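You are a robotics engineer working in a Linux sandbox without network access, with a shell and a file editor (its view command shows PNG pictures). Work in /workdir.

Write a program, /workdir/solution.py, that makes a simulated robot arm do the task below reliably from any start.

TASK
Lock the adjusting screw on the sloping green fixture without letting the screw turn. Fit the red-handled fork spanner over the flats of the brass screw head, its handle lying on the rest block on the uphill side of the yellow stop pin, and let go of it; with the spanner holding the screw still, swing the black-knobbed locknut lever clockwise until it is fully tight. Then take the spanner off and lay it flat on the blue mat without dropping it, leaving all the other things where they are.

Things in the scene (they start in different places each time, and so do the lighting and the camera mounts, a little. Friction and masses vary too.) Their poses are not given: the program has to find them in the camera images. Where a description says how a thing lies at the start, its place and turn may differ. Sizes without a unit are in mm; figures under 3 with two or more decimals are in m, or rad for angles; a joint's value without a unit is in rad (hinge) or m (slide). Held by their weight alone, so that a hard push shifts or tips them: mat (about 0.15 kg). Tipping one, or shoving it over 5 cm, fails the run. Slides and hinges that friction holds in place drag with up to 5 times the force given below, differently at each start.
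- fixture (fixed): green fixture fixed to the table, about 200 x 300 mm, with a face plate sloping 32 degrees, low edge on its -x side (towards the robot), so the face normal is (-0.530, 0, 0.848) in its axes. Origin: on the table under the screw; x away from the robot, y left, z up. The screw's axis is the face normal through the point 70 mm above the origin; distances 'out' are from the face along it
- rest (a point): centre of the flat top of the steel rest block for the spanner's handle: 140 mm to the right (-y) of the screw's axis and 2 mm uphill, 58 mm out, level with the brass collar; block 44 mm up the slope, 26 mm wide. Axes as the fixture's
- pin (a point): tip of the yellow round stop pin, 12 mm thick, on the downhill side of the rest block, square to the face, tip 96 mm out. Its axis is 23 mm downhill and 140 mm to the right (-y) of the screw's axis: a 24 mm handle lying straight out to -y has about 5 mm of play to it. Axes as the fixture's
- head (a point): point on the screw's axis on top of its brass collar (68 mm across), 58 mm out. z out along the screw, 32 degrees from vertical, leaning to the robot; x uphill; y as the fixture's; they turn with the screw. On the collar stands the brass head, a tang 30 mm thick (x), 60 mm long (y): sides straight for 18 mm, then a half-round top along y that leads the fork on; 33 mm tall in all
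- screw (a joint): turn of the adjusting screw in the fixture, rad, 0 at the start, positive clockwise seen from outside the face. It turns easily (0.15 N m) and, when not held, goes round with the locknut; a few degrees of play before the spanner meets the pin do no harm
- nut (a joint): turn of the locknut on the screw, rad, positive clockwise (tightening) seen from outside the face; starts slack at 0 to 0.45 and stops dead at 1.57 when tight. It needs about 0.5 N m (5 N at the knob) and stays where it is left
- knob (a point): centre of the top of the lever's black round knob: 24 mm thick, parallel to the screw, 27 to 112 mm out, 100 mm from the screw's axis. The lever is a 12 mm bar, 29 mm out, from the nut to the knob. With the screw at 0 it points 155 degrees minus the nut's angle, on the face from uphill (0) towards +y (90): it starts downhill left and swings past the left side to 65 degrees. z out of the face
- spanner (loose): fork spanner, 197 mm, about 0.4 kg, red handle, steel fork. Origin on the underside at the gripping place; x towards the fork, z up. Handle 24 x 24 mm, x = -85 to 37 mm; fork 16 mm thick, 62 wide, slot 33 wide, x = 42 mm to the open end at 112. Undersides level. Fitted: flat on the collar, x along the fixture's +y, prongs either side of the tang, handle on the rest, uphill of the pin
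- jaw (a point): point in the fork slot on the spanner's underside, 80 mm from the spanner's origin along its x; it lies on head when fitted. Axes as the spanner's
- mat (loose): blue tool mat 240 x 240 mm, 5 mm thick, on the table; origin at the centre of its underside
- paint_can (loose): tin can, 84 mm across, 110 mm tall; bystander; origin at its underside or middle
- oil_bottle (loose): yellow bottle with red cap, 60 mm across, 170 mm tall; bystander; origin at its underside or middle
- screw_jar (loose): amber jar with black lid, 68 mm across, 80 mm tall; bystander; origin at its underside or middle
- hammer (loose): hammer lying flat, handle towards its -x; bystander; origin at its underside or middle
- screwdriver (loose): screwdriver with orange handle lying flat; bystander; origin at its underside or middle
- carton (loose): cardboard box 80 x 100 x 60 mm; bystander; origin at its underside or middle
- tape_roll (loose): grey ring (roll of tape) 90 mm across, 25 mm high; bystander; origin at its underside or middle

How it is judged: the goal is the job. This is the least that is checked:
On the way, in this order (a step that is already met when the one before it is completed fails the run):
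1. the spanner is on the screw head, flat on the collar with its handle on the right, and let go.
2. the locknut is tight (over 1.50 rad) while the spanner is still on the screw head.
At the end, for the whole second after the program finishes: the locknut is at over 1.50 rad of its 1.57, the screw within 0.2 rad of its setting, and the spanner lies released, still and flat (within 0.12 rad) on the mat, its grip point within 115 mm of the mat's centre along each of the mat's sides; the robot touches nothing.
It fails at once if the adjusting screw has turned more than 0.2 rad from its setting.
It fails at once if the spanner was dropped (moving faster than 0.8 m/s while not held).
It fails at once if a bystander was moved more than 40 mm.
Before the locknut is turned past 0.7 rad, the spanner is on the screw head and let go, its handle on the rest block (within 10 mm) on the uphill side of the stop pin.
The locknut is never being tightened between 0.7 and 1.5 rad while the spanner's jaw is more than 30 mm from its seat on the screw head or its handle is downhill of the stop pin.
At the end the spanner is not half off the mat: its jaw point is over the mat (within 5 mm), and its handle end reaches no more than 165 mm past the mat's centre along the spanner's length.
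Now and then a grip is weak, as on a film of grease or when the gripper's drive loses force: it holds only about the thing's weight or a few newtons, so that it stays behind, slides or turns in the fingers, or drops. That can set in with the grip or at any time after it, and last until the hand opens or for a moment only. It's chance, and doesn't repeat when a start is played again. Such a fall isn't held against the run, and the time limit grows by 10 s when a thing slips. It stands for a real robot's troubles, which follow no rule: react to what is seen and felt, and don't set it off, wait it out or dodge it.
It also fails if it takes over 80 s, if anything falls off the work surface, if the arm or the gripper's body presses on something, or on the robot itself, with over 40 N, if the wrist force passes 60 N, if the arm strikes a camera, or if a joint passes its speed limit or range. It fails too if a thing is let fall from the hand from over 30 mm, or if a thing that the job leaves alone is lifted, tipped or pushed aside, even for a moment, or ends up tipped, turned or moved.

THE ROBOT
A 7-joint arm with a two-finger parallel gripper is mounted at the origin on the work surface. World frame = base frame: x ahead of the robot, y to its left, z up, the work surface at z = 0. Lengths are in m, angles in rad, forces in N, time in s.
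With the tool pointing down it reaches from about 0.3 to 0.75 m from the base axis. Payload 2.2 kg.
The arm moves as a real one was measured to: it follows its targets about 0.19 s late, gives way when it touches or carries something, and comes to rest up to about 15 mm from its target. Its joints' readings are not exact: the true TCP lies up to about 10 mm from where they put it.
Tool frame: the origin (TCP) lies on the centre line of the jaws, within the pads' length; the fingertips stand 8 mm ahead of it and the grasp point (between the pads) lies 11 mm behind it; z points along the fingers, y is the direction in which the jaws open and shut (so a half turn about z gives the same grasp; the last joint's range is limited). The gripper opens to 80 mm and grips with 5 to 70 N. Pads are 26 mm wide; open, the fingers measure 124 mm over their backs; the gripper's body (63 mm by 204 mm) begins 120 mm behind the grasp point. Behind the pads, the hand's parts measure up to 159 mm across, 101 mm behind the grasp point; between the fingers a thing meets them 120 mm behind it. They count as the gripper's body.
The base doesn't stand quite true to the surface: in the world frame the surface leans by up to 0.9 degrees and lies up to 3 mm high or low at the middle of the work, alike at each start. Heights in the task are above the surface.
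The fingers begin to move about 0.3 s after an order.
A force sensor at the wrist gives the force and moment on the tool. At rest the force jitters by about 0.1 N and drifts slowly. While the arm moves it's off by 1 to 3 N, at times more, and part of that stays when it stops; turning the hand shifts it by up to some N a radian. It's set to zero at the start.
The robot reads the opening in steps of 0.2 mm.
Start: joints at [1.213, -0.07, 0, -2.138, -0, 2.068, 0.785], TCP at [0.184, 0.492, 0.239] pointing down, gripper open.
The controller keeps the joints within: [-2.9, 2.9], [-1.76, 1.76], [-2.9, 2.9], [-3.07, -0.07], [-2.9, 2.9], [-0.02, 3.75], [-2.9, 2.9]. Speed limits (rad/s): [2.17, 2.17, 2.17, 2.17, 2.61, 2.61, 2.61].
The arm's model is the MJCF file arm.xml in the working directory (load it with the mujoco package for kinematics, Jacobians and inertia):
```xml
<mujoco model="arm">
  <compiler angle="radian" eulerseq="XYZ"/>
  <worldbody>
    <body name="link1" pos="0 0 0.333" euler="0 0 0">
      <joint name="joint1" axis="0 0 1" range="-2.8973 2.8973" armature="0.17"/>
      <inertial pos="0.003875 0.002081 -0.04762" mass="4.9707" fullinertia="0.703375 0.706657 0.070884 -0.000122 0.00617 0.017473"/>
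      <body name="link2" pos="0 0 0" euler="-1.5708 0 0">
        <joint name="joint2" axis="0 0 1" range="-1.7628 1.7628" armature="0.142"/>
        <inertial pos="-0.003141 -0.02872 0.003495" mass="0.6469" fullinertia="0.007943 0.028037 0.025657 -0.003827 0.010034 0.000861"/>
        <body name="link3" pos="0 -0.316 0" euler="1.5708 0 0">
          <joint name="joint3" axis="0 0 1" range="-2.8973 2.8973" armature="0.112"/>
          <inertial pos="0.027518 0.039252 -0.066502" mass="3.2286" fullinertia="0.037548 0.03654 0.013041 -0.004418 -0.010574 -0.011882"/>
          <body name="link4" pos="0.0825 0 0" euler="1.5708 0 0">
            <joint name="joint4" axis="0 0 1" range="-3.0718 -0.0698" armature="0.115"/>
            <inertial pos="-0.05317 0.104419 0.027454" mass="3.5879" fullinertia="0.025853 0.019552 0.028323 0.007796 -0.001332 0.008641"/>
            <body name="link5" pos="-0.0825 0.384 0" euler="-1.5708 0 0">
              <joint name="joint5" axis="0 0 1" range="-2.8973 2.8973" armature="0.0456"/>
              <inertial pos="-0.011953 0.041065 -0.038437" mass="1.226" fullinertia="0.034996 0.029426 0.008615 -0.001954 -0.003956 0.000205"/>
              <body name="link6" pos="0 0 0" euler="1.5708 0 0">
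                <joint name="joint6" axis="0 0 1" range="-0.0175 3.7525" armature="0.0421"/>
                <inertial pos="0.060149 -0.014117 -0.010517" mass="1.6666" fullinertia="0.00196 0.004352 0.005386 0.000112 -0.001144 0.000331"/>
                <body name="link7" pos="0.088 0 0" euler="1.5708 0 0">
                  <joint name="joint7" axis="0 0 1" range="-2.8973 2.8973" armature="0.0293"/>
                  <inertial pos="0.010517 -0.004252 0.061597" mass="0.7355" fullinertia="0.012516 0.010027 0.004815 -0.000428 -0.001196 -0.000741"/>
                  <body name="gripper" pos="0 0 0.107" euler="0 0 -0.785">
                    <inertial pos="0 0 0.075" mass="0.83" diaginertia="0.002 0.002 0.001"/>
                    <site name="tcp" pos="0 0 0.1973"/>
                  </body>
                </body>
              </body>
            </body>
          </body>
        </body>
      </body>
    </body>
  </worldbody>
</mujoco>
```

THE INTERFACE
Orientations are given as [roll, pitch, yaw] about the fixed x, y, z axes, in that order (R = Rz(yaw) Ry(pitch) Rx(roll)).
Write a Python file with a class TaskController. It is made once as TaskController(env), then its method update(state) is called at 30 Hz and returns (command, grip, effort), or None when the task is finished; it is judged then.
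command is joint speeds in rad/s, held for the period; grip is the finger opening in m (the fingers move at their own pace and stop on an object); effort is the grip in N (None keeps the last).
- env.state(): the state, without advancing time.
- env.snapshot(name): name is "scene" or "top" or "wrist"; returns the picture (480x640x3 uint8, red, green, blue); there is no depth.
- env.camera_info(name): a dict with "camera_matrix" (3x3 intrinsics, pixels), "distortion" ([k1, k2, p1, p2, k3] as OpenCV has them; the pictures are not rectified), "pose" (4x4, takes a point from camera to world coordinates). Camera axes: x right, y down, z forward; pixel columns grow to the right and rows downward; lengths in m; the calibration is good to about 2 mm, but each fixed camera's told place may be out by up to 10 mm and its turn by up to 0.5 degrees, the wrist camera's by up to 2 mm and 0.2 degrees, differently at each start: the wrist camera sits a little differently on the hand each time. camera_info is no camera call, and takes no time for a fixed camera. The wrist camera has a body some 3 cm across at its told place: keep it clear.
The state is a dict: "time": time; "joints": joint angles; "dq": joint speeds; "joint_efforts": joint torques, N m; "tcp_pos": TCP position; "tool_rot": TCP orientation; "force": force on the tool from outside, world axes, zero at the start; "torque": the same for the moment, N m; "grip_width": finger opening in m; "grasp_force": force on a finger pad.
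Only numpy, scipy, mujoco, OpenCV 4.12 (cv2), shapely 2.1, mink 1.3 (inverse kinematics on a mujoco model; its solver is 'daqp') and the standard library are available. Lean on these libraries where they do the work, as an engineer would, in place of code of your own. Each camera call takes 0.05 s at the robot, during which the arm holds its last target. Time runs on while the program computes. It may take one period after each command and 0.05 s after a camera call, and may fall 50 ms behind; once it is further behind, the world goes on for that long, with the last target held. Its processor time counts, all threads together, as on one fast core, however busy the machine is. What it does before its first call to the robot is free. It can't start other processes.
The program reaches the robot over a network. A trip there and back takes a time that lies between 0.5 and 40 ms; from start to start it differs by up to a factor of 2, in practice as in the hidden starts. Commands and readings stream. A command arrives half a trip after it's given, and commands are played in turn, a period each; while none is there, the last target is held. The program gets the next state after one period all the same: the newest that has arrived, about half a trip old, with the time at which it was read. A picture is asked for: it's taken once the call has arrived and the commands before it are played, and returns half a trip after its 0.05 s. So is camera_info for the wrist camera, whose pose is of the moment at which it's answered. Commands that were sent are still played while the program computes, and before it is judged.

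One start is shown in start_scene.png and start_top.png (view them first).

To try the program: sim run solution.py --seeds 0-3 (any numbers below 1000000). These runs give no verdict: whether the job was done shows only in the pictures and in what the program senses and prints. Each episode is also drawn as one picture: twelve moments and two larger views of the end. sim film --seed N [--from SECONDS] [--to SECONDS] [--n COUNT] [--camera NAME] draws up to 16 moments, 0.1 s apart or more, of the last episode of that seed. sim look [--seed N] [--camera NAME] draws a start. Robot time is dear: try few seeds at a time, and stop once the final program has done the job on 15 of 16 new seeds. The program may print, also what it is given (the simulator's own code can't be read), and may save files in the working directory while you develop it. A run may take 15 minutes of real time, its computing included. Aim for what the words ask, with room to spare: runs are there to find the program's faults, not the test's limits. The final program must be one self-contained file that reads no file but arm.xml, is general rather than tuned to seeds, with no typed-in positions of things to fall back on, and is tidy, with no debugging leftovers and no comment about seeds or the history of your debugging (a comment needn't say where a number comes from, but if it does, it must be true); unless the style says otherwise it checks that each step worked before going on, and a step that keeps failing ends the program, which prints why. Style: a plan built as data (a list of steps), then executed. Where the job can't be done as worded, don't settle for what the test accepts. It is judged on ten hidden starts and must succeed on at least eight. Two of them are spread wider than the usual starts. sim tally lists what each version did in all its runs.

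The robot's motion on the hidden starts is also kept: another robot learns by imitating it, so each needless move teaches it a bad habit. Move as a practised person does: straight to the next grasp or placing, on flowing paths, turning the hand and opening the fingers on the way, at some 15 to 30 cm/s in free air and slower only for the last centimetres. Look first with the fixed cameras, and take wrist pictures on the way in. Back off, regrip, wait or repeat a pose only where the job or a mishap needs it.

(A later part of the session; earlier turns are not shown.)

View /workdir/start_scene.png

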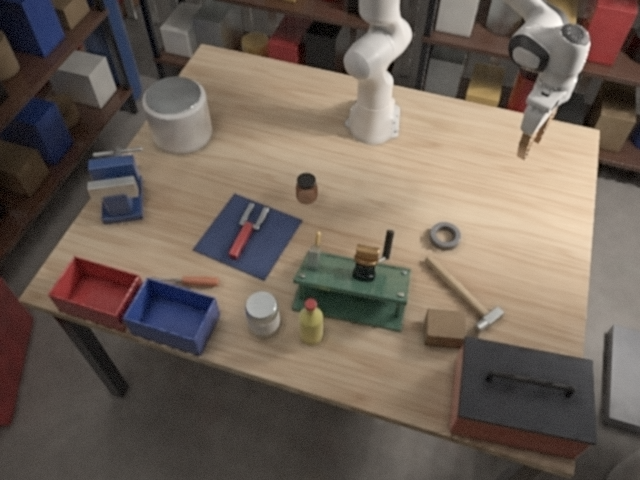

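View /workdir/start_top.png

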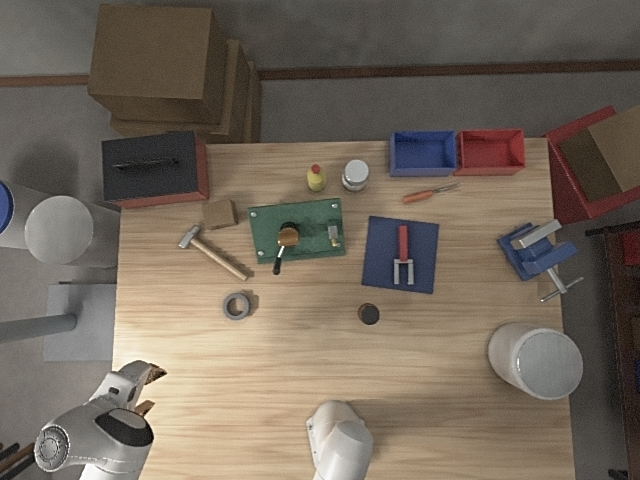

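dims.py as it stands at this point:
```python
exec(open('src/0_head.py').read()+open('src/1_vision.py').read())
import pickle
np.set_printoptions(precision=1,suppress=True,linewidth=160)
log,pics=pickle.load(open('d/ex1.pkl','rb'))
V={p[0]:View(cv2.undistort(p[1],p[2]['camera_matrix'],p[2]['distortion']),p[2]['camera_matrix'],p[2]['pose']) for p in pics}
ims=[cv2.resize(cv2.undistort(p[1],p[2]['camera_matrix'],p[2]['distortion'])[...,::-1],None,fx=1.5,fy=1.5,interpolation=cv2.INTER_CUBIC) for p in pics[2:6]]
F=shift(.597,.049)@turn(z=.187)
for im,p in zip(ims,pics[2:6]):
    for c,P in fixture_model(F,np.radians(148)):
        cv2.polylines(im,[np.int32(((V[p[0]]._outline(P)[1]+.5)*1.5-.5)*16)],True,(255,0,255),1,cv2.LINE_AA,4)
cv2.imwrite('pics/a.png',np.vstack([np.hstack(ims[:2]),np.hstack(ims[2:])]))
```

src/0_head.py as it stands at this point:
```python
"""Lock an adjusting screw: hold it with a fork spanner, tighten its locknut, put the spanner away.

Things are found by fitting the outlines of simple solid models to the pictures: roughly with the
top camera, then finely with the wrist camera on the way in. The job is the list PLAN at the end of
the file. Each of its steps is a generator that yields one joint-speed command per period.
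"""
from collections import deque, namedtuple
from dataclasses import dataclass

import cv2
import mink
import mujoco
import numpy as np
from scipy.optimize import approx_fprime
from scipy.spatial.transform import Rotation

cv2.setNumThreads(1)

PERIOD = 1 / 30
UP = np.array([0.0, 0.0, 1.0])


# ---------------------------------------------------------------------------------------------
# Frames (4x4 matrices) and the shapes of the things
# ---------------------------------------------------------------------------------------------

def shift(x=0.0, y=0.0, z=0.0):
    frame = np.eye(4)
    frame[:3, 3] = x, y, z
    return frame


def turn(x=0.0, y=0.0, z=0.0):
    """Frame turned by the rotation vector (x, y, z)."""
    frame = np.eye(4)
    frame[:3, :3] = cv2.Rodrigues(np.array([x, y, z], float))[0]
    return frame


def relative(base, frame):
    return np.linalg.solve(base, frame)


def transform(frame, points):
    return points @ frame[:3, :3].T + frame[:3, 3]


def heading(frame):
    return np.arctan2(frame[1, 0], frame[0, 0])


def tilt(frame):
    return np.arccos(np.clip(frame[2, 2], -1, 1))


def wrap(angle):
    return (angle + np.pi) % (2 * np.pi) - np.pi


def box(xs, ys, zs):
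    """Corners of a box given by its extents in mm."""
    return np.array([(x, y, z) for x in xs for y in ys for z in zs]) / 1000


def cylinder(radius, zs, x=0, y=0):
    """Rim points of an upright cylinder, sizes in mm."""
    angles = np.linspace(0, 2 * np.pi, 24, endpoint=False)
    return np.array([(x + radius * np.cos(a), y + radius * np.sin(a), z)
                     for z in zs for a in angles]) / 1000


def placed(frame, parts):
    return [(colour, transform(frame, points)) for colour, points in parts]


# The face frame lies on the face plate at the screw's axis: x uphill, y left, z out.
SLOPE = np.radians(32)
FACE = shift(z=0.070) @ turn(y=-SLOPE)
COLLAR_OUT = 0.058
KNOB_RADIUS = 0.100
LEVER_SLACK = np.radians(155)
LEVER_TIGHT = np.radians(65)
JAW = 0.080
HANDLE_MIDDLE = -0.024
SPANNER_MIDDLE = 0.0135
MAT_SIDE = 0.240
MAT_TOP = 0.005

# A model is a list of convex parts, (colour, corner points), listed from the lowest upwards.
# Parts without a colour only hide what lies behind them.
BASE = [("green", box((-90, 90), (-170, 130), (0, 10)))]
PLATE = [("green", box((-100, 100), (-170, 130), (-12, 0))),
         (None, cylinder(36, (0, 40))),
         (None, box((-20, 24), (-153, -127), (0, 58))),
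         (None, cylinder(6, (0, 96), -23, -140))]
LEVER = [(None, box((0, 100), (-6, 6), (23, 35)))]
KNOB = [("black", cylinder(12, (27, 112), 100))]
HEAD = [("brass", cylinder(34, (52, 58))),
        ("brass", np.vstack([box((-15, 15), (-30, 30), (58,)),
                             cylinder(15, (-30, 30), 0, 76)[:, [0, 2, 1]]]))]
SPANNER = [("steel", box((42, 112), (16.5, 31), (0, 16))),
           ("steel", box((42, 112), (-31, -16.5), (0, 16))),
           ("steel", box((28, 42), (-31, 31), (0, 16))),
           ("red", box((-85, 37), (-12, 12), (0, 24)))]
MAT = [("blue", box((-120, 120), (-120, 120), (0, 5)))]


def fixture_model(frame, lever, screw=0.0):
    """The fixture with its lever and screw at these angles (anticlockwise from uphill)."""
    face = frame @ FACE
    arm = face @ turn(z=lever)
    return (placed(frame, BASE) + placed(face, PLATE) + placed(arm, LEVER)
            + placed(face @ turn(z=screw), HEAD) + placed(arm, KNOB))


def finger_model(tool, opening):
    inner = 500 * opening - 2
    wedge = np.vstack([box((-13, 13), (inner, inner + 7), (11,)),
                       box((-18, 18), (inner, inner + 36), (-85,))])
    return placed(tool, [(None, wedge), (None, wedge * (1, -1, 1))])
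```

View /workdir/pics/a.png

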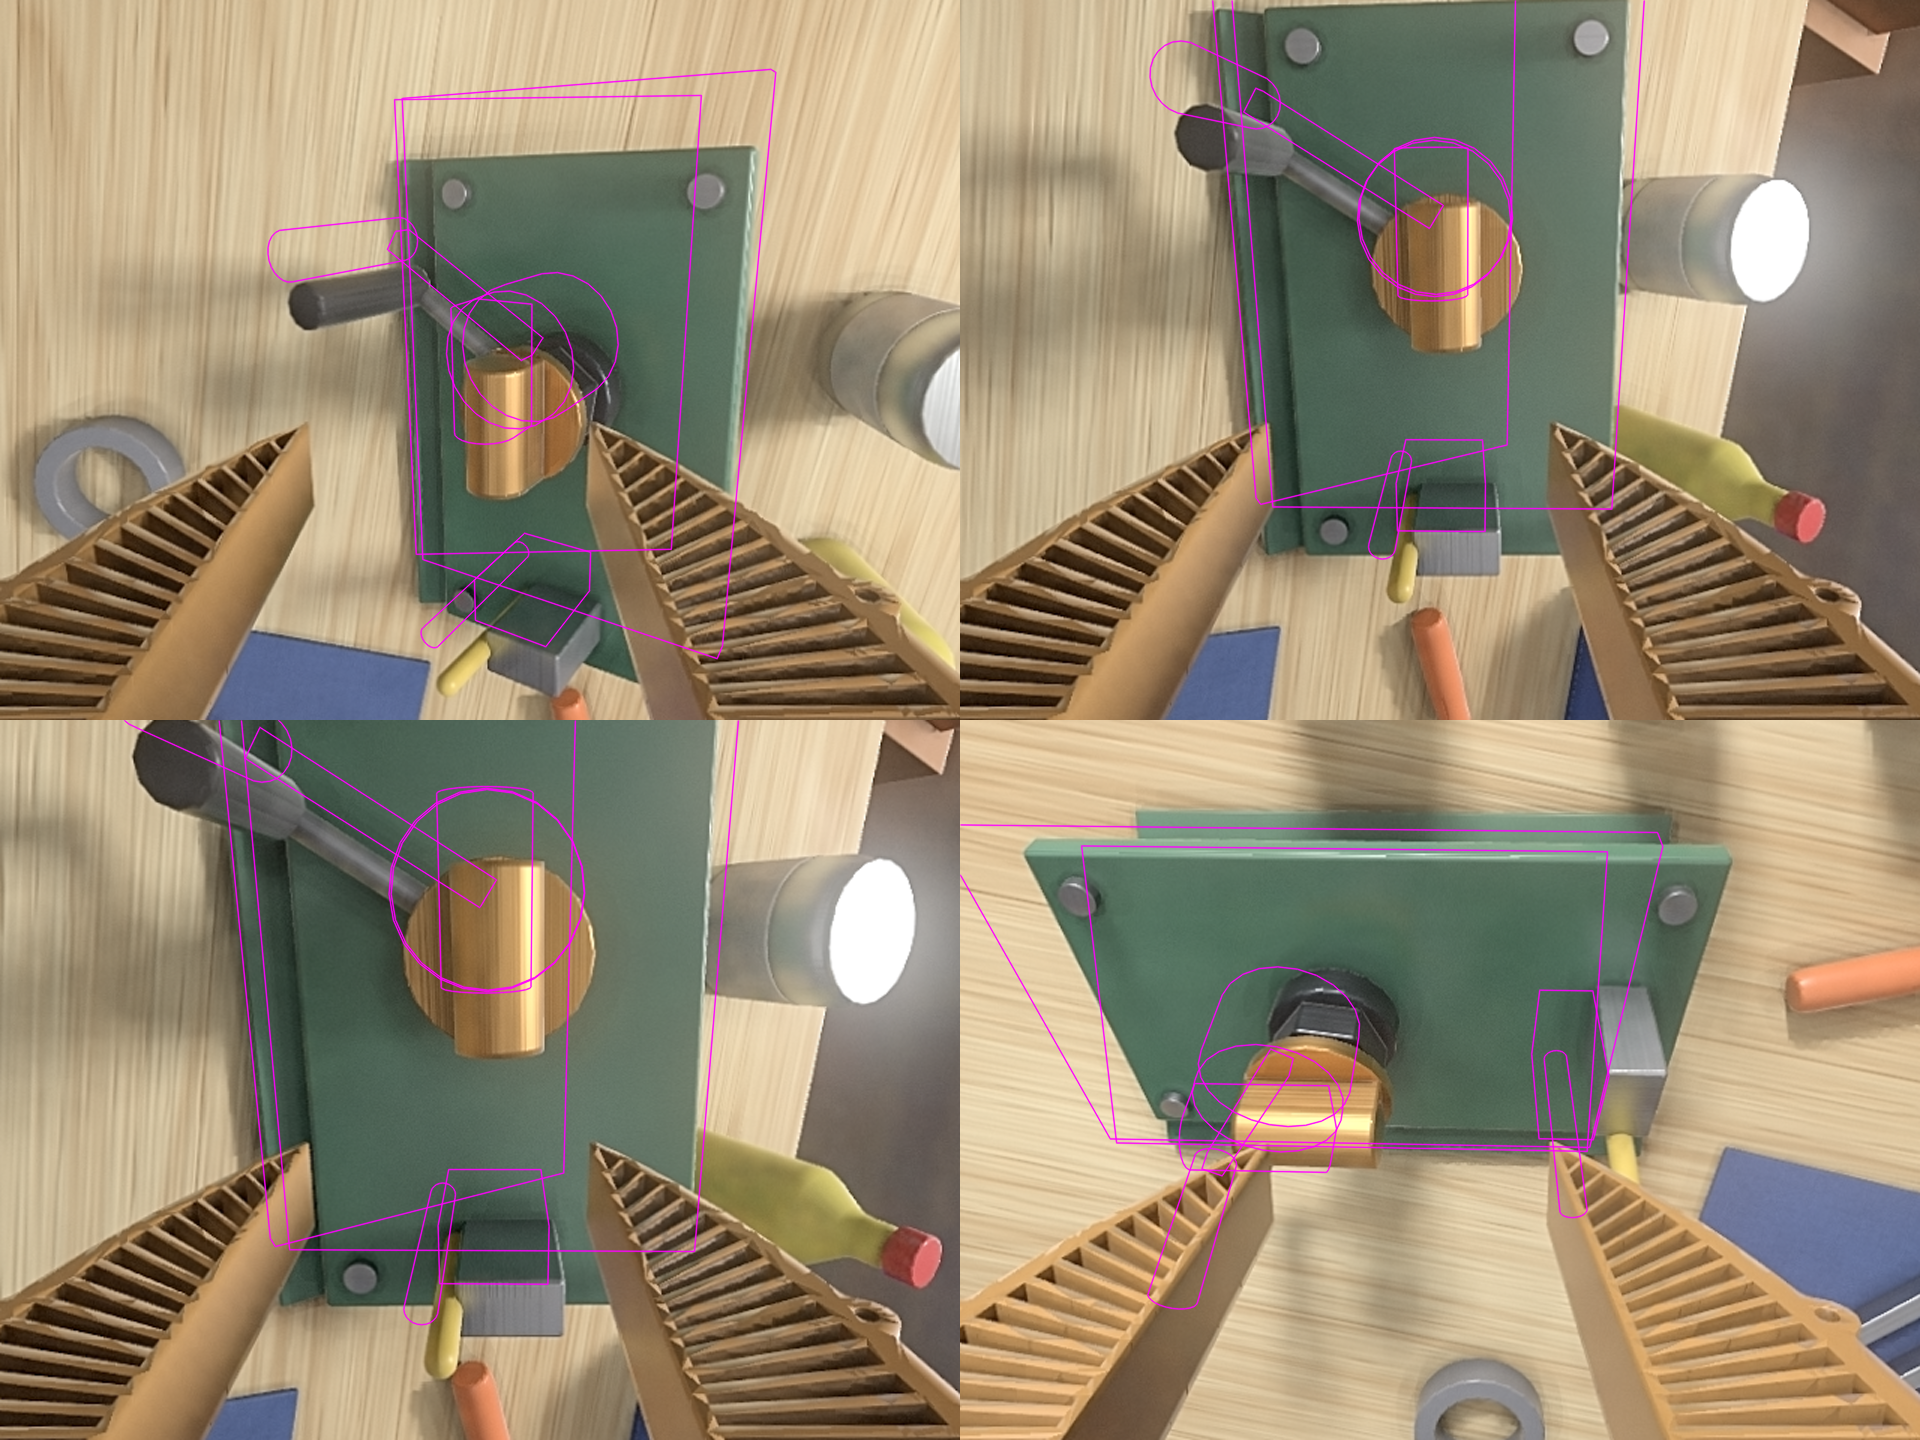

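```bash
cd /workdir; cat > dims2.py <<'E'
exec(open('dims.py').read().split("F=shift")[0])
names=['above','far','near','above2']
F0=shift(.597,.049)@turn(z=.187)@shift(.004,-.022)
d0=np.array([-90,100,-170,120,10, -80,85,-170,120,-12, 52, 148,0.]);ds=np.array([10,10,10,10,3,10,10,10,10,3,3,5,1.])
ps=np.array([.01,.01,.01,.02,.02,.03])
def pose(x,i):
    a=x[13:19]*ps+x[19+6*i:25+6*i]*ps*.08
    return F0@shift(*a[:3])@turn(*a[3:])
def model(x,i):
    d=d0+x[:13]*ds
    BASE[0]=('green',box(d[0:2],d[2:4],(0,d[4])));PLATE[0]=('green',box(d[5:7],d[7:9],(d[9],0)));HEAD[0]=('brass',cylinder(34,(d[10],58)))
    return fixture_model(pose(x,i),np.radians(d[11]),np.radians(d[12]))
x=np.zeros(19+24)
for reach in (25,20,12,8,5,4,4):
    J=[];G=[]
    for i,n in enumerate(names):
        v=V[n];st=pics[2+i][3];T=shift(*st['tcp_pos']);T[:3,:3]=Rotation.from_euler('xyz',st['tool_rot']).as_matrix()
        v.obstacles=finger_model(T,st['grip_width']);clear=v._clear_area([])
        w,no,co=v._silhouette(model(x,i),clear);C=lambda x:v.project(w@np.vstack([p for _,p in model(x,i)]))
        g,f=v._edges(C(x),no,co,clear,reach);J.append(approx_fprime(x,lambda x:(C(x)*no).sum(1),1e-3)[f]);G.append(g[f]);v.pts=(C(x)+g[:,None]*no)[f]
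    J=np.vstack(J);G=np.concatenate(G);W=G+J@x;r=G
    for s in np.geomspace(reach,max(.8,reach/4),6):
        t=J.T/(1+(r/s)**2)**2/3;x=np.linalg.solve(t@J+np.eye(len(x)),t@W);r=W-J@x
    print(d0+x[:13]*ds,x[13:19]*ps*1e3,np.median(abs(r)))
print(np.sqrt(np.diag(np.linalg.inv(t@J+np.eye(len(x)))))[:13]*ds, x[19:].reshape(4,6)*ps*80)
for i,(im,n) in enumerate(zip(ims,names)):
    for c,P in model(x,i)+V[n].obstacles:
        cv2.polylines(im,[np.int32(((V[n]._outline(P)[1]+.5)*1.5-.5)*16)],True,(255,0,255),1,cv2.LINE_AA,4)
    for p in V[n].pts: cv2.circle(im,np.int32(((p+.5)*1.5-.5)*16),24,(0,255,255),-1,cv2.LINE_AA,4)
cv2.imwrite('pics/a.png',np.vstack([np.hstack(ims[:2]),np.hstack(ims[2:])]))
E
python dims2.py
```

View /workdir/pics/a.png

```text
[ -93.8  104.1 -175.2  125.7   11.7  -65.2   88.7 -174.6  125.1  -14.    50.6  146.4   -0.7] [  1.3  -5.7   1.8 -33.8  -5.   -0.9] 0.781164090668006
[ -93.8  103.7 -173.3  127.4   12.7  -67.4   88.2 -173.5  125.7  -14.8   50.   146.4   -0.4] [  1.4  -6.3   2.5 -38.8  -7.5  -2.1] 0.6912188668095212
[ -93.7  103.6 -172.5  126.1   12.6  -73.6   88.1 -173.4  125.5  -14.8   50.1  146.4   -0.4] [  1.5  -6.2   2.7 -38.6  -8.2  -2.5] 0.6626872608344803
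[ -93.5  103.7 -172.4  125.7   12.8  -71.6   88.2 -173.3  125.5  -14.3   50.3  146.5   -0.5] [  1.3  -6.2   2.8 -38.2  -6.7  -3.8] 0.5986295557313124
[ -93.1  103.6 -171.7  125.1   13.5  -72.1   88.2 -173.1  125.3  -14.    50.4  146.5   -0.5] [  1.2  -6.2   3.  -38.6  -5.7  -3.7] 0.5451223551798294
[ -92.8  103.7 -171.5  125.4   13.3  -72.1   88.2 -172.8  125.3  -13.6   50.4  146.4   -0.4] [  1.   -6.3   3.3 -39.4  -4.4  -4.3] 0.5145847370290626
[ -92.8  103.8 -171.5  125.5   13.2  -72.5   88.3 -172.8  125.3  -13.8   50.5  146.6   -0.4] [  1.   -6.4   3.1 -40.   -4.4  -4.1] 0.5357743312958527
[0.5 0.7 1.1 1.  1.4 2.3 0.4 0.6 0.4 1.1 0.5 0.2 0.5] [[ 0.9 -2.1  0.7  1.3  0.7  0.1]
 [ 0.3  1.   0.1 -0.3 -0.3 -0.3]
 [-0.7  1.6 -0.7 -1.  -0.4 -0.3]
 [-0.5 -0.5 -0.  -0.2 -0.   0.5]]
```

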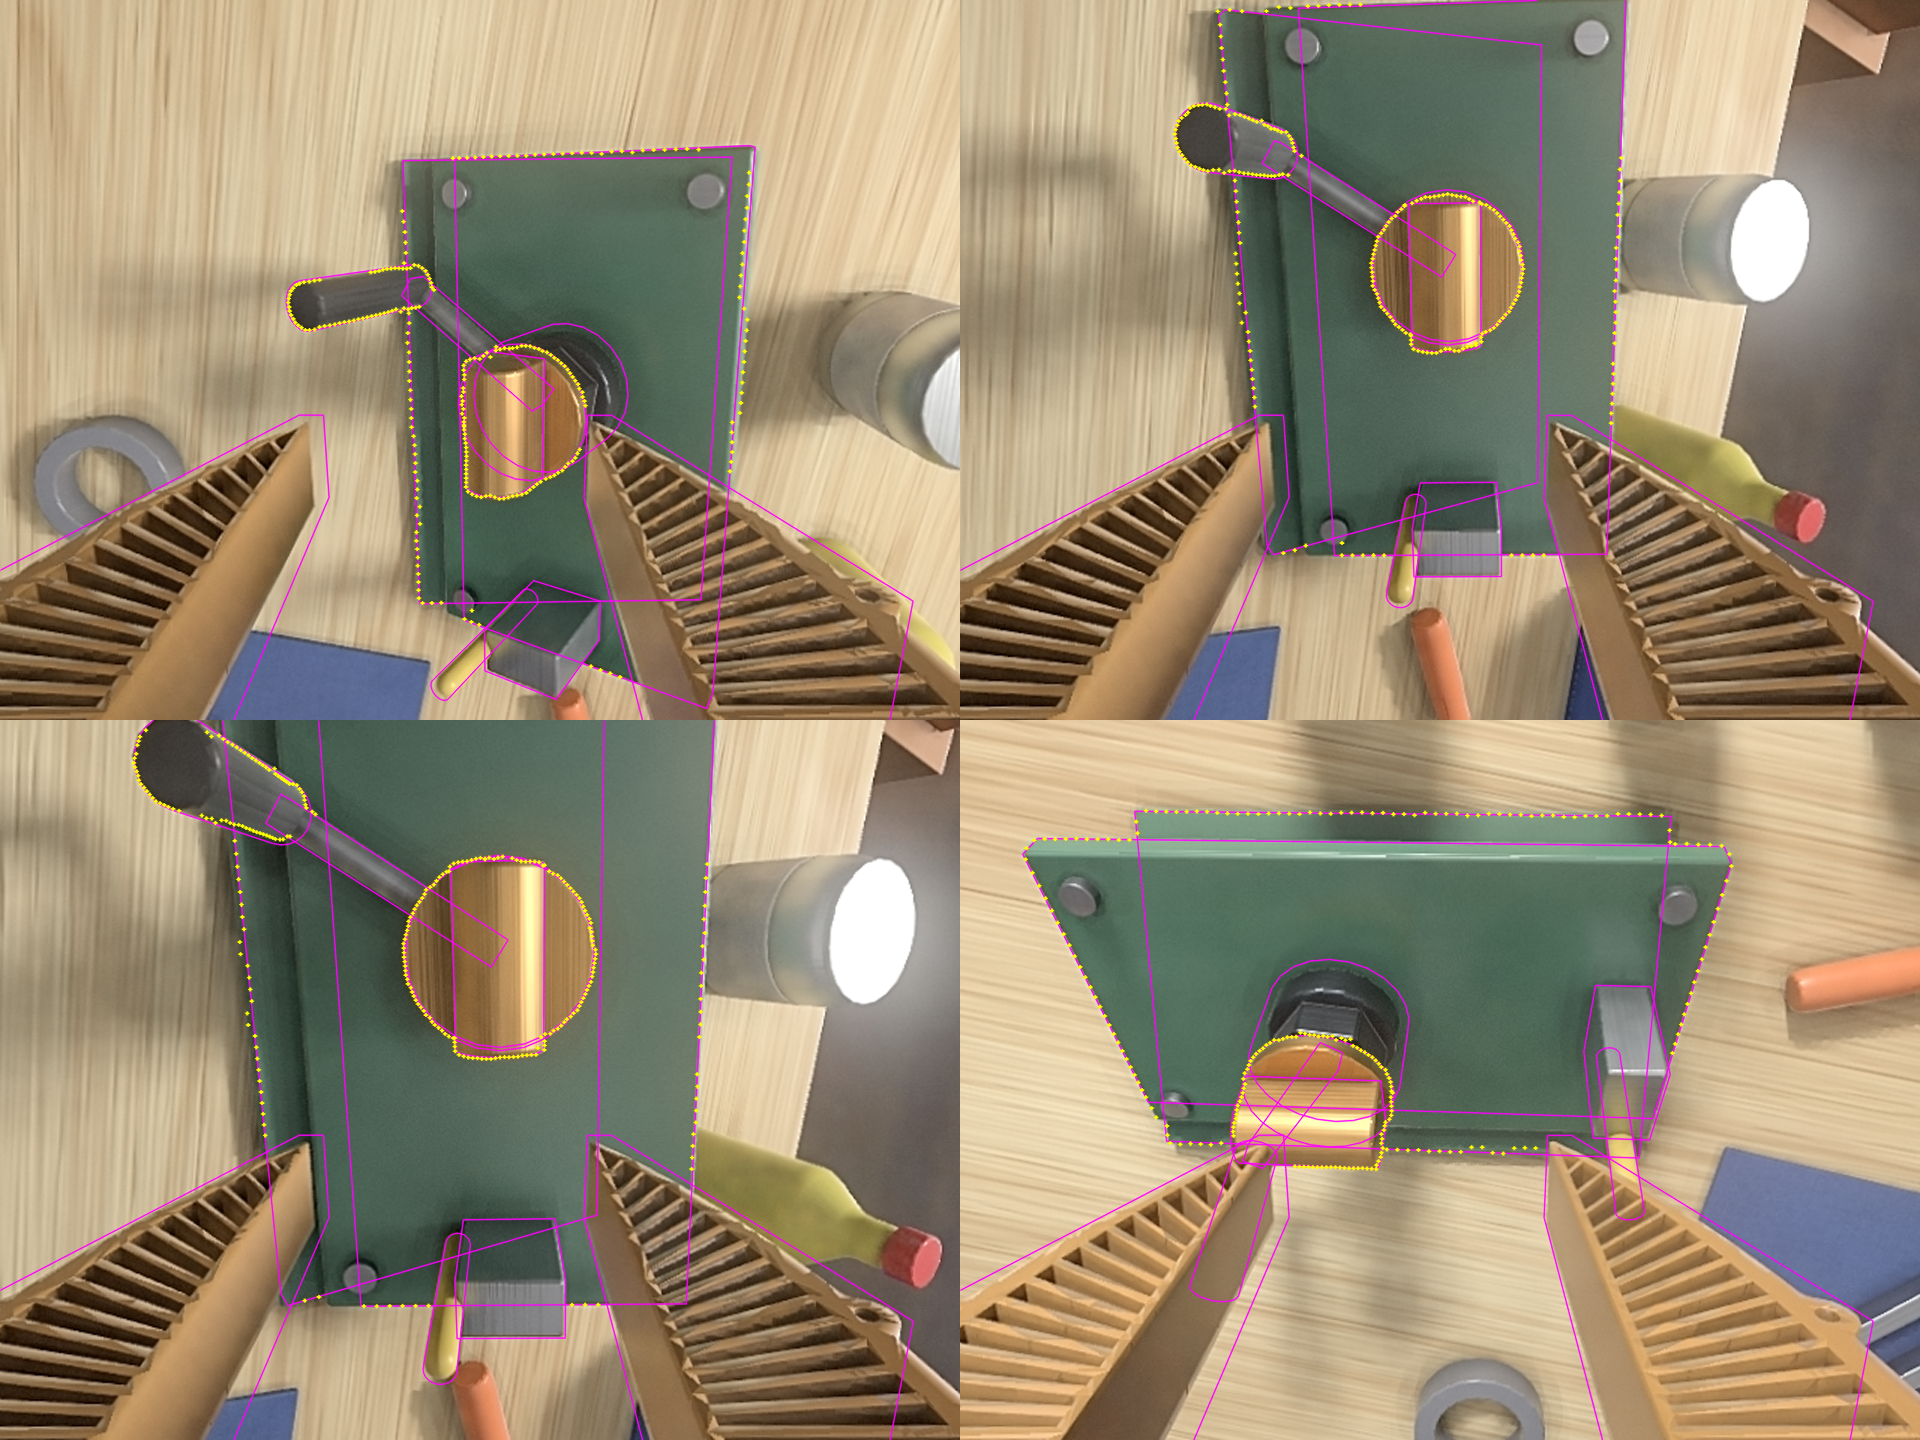

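```bash
cd /workdir; python - <<'E'
s=open('src/0_head.py').read()
s=s.replace('box((-90, 90), (-170, 130), (0, 10))','box((-93, 104), (-173, 125.5), (0, 12))').replace('box((-100, 100), (-170, 130), (-12, 0))','box((-88, 88), (-173, 125.5), (-14, 0))').replace('(52, 58)','(50, 58)').replace('cylinder(36, (0, 40))','cylinder(32, (0, 40))')
open('src/0_head.py','w').write(s)
E
cat > src/2_find.py <<'E'
class Failure(Exception):
    """The job can't go on."""


ON_TABLE = (0.02, 0.02, 0.002, 0.002, 0.002, 0.2)
COARSE_REACHES = (6, 4, 3)
WIDE_REACHES = (45, 22, 10, 5)
CLOSE_REACHES = (14, 7, 4)
REACH_OF_ARM = 0.85
GOOD_SUPPORT = 0.5


def footprint(view, pixels, height):
    """Frame (x along the longer side), length and width of the rectangle around a patch."""
    centre, (length, width), angle = cv2.minAreaRect(np.float32(view.on_level(pixels, height)[:, :2]))
    if length < width:
        length, width, angle = width, length, angle + 90
    return shift(*centre) @ turn(z=np.radians(angle)), length, width


def best(fits):
    fit = max(fits, key=lambda fit: fit.support, default=None)
    return fit if fit and fit.support > GOOD_SUPPORT else None


def find_fixture(view):
    """The fixture and its lever's angle, in a view of the whole table."""
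    for pixels in view.blobs("green"):
        outline, length, width = footprint(view, pixels, 0.07)
        if 0.25 < length < 0.38 and width > 0.12 and np.hypot(*outline[:2, 3]) < REACH_OF_ARM:
            frame = outline @ turn(z=-np.sign(heading(outline)) * np.pi / 2) @ shift(y=0.024)
            frame = view.fit(lambda f: placed(f, BASE) + placed(f @ FACE, PLATE + HEAD),
                             frame, ON_TABLE, COARSE_REACHES).frame
            axis = np.linspace((KNOB_RADIUS, 0, 0.04), (KNOB_RADIUS, 0, 0.11), 12)
            lever = min(np.arange(LEVER_SLACK - 0.7, LEVER_SLACK + 0.1, 0.02), key=lambda angle:
                        view.colours_at(transform(frame @ FACE @ turn(z=angle), axis))[:, 1].mean())
            return best([view.fit(fixture_model, frame, ON_TABLE + (0.1,), COARSE_REACHES[1:], [lever])])
    return None


def find_mat(view):
    fits = []
    for pixels in view.blobs("blue"):
        frame, length, width = footprint(view, pixels, MAT_TOP)
        if width > 0.85 * MAT_SIDE and np.hypot(*frame[:2, 3]) < REACH_OF_ARM:
            # A patch larger than the mat has run together with another blue thing.
            spare = [np.linspace(-1, 1, 5) * (size - MAT_SIDE) / 2 if size > 1.1 * MAT_SIDE else [0]
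                     for size in (length, width)]
            fits += [view.fit(mat_model, frame @ shift(x, y), ON_TABLE, (12,) + COARSE_REACHES)
                     for x in spare[0] for y in spare[1]]
    return best(fits)


def find_spanner(view):
    """The spanner lying on the mat or the table, in a view of the whole table."""
    fits = []
    for pixels in view.blobs("red"):
        handle, length, width = footprint(view, pixels, 0.025)
        if 0.09 < length < 0.16 and 0.012 < width < 0.045 and np.hypot(*handle[:2, 3]) < REACH_OF_ARM:
            fits += [view.fit(spanner_model, handle @ turn(z=way) @ shift(-HANDLE_MIDDLE, 0, MAT_TOP),
                              ON_TABLE, COARSE_REACHES[1:]) for way in (0, np.pi)]
    return best(fits)


E
python - <<'E'
s=open('/workdir/src/0_head.py').read()
s=s.replace('def finger_model','''def spanner_model(frame):
    return placed(frame, SPANNER)


def mat_model(frame):
    return placed(frame, MAT)


def finger_model''')
open('/workdir/src/0_head.py','w').write(s)
E
cat > util.py <<'E'
import glob,pickle,time
exec(''.join(open(f).read() for f in sorted(glob.glob('src/*.py'))))
np.set_printoptions(precision=1,suppress=True,linewidth=170)
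def six(T): return np.r_[T[:3,3],Rotation.from_matrix(T[:3,:3]).as_rotvec()]*1e3
def wsix(T): return np.r_[T[:3,3],T[:2,2],heading(T)]*1e3
def draw(v,parts,im=None):
    im=v.image[...,::-1].copy() if im is None else im
    for c,P in parts:
        if c: cv2.polylines(im,[np.int32(v._outline(P)[1]*16)],True,(255,0,255),1,cv2.LINE_AA,4)
    return im
def sheet(ims,n=3,f='pics/a.png'):
    ims=ims+[ims[0]*0]*(-len(ims)%n);cv2.imwrite(f,np.vstack([np.hstack(ims[i:i+n]) for i in range(0,len(ims),n)]))
def mkview(im,c,ob=()): return View(cv2.undistort(im,c['camera_matrix'],c['distortion']),c['camera_matrix'],c['pose'],ob)
def toolof(st):
    T=shift(*st['tcp_pos']);T[:3,:3]=Rotation.from_euler('xyz',st['tool_rot']).as_matrix();return T
E
cat > t1.py <<'E'
from util import *
for f in sorted(glob.glob('d/cap*')):
    t=time.time();v=mkview(*pickle.load(open(f,'rb'))['top']);r=[g(v) for g in (find_fixture,find_mat,find_spanner)]
    print('%.2f'%(time.time()-t),*[a and (wsix(a.frame)[[0,1,5]],np.degrees(a.angles),a.support.round(2).item()) for a in r])
log,pics=pickle.load(open('d/ex1.pkl','rb'))
v=mkview(*pics[0][1:3]);F=find_fixture(v);S=find_spanner(v);M=find_mat(v);print(wsix(F.frame),wsix(S.frame),wsix(M.frame));ims=[]
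SP=(.015,.015,.01,.03,.03,.05)
for n,im,c,st,_ in pics[2:]:
    T=toolof(st);v=mkview(im,c,finger_model(T,st['grip_width']));ob=[];parts=[];t=time.time()
    if n[:2] in('sp','he'):
        g=S.frame if n in('sp_far','sp_near','sp_at') else T@turn(np.pi)@shift(z=-.012)
        S=v.fit(spanner_model,g,SP,WIDE_REACHES);ob=spanner_model(S.frame);parts+=ob
        print(n,'S',wsix(S.frame),'inhand',six(relative(T@turn(np.pi),S.frame)),S.support.round(2),'%.3f'%(time.time()-t))
    if n[:2]=='sp':
        a=v.fit(mat_model,M.frame,SP,WIDE_REACHES,obstacles=ob);print(n,'M',wsix(a.frame),round(a.support,2));parts+=mat_model(a.frame)
    else:
        t=time.time();a=v.fit(fixture_model,F.frame,SP+(.1,),WIDE_REACHES,F.angles,ob);print(n,'F',wsix(a.frame),wsix(a.frame@FACE@shift(z=.07))[:3],np.degrees(a.angles),a.support.round(2),'%.3f'%(time.time()-t));parts+=fixture_model(a.frame,*a.angles)
    ims.append(draw(v,parts))
sheet(ims[2:])
E
OPENBLAS_NUM_THREADS=1 python t1.py
```

View /workdir/pics/a.png

```text
0.04 (array([588.4,  46.2, 180.7]), array([145.7]), 0.83) (array([ 422.1, -307.5, 3107.7]), array([], dtype=float64), 0.89) (array([ 391.1, -287.4, -759. ]), array([], dtype=float64), 1.0)
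0.04 (array([ 605.7,  109.4, -103.9]), array([148.5]), 0.92) (array([ 510.3, -409.9,  132.1]), array([], dtype=float64), 0.91) (array([ 526.9, -409.6,  888. ]), array([], dtype=float64), 0.97)
0.03 (array([ 542.6,  170.4, -174.3]), array([143.]), 0.89) (array([ 514.4, -209.4, 1392.3]), array([], dtype=float64), 0.91) (array([ 447.9, -216.3, 1361.5]), array([], dtype=float64), 0.97)
0.04 (array([663.3,  74.5,  34.5]), array([144.1]), 0.83) (array([ 582.2, -377.4, 1436. ]), array([], dtype=float64), 0.96) (array([  594.8,  -351.4, -2854.9]), array([], dtype=float64), 1.0)
0.04 (array([658.3, 199.1, -93.1]), array([143.4]), 0.83) (array([ 406.2, -228.1, 1383.3]), array([], dtype=float64), 0.94) (array([  437.2,  -196.8, -2722.4]), array([], dtype=float64), 1.0)
0.04 (array([ 647.4,  109.7, -211.4]), array([133.7]), 0.86) (array([ 557.4, -266.6,   86.1]), array([], dtype=float64), 0.93) (array([ 567.4, -236.7, 2945. ]), array([], dtype=float64), 0.99)
0.04 (array([ 620.3,  193.2, -176.7]), array([142.8]), 0.79) (array([ 405.6, -318.7, 1434. ]), array([], dtype=float64), 0.91) (array([  414.8,  -300. , -1339.2]), array([], dtype=float64), 1.0)
0.04 (array([655.2,  76.5, -52. ]), array([152.8]), 0.76) (array([ 438.1, -390.8, 3080.6]), array([], dtype=float64), 0.87) (array([ 445.4, -415.5, 1861.7]), array([], dtype=float64), 0.97)
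[588.4  46.   -0.3  -0.    0.  181.3] [ 391.1 -287.4    5.     0.     0.  -758.9] [ 422.2 -307.5   -0.2    0.    -0.  3107.7]
above F [608.1  20.5   3.5  -5.3  28.9 182.3] [570.9  17.5 132.8] [146.5] 0.82 0.014
far F [607.6  23.5   3.4 -14.5  35.7 182.9] [569.2  21.3 132.4] [146.7] 0.83 0.014
near F [606.2  24.    2.8 -14.   37.  184. ] [567.9  22.  131.8] [146.4] 0.72 0.016
above2 F [606.6  21.5   2.7 -12.2  39.4 182.4] [568.6  19.8 131.8] [146.3] 0.9 0.012
sp_far S [ 399.4 -310.    10.4    1.2   17.6 -747.8] inhand [  25.6  -18.1 -164.8  -29.4  -36.5   -6.1] 0.88 0.010
sp_far M [ 431.7 -332.2    6.5   -3.6   22.5 3114.8] 0.98
sp_near S [ 400.3 -307.3   11.4   11.1   34.8 -740.3] inhand [ 26.8 -10.6 -55.8 -43.2 -33.4   5.6] 0.79 0.012
sp_near M [ 433.1 -328.5    6.3   -1.6   20.3 3120.7] 0.99
sp_at S [ 399.6 -305.2   10.4    3.8   41.8 -738.3] inhand [ 23.8  -8.1  -9.1 -40.3 -40.5   8.4] 0.61 0.015
sp_at M [ 424.7 -319.1   -4.9  -12.1   13.4 3114.5] 0.68
sp_grip S [ 382.7 -279.7   11.5   29.6   41.3 -766.6] inhand [ -7.    0.4  -8.8 -57.4 -19.2 -17. ] 0.37 0.010
sp_grip M [ 424.9 -319.2   -5.1   -7.7    8.9 3114.9] 0.62
sp_lift S [ 394.6 -282.7  179.7  -22.   -22.7 -758.8] inhand [  2.8   1.6  -9.5  14.2  -8.6 -17.1] 0.45 0.011
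sp_lift M [ 431.8 -332.5    6.3   -3.6   18.3 3114.3] 0.99
held_far S [ 524.   -50.6  193.7 -490.1 -111.4 1751.7] inhand [ -4.4   1.2  -8.1  -7.1 -10.5 -14.1] 0.34 0.011
held_far F [600.6  56.2   2.  -10.6  29.3 189.3] [562.8  53.  131.1] [163.] 0.41 0.013
held_near S [ 534.2  -50.4  164.4 -499.  -113.4 1751.8] inhand [ -8.4   1.4  -8.3 -13.5 -10.3 -15.5] 0.29 0.010
held_near F [599.4  59.4   1.8   6.1  31.7 188.5] [563.8  56.5 131.6] [164.6] 0.36 0.020
```

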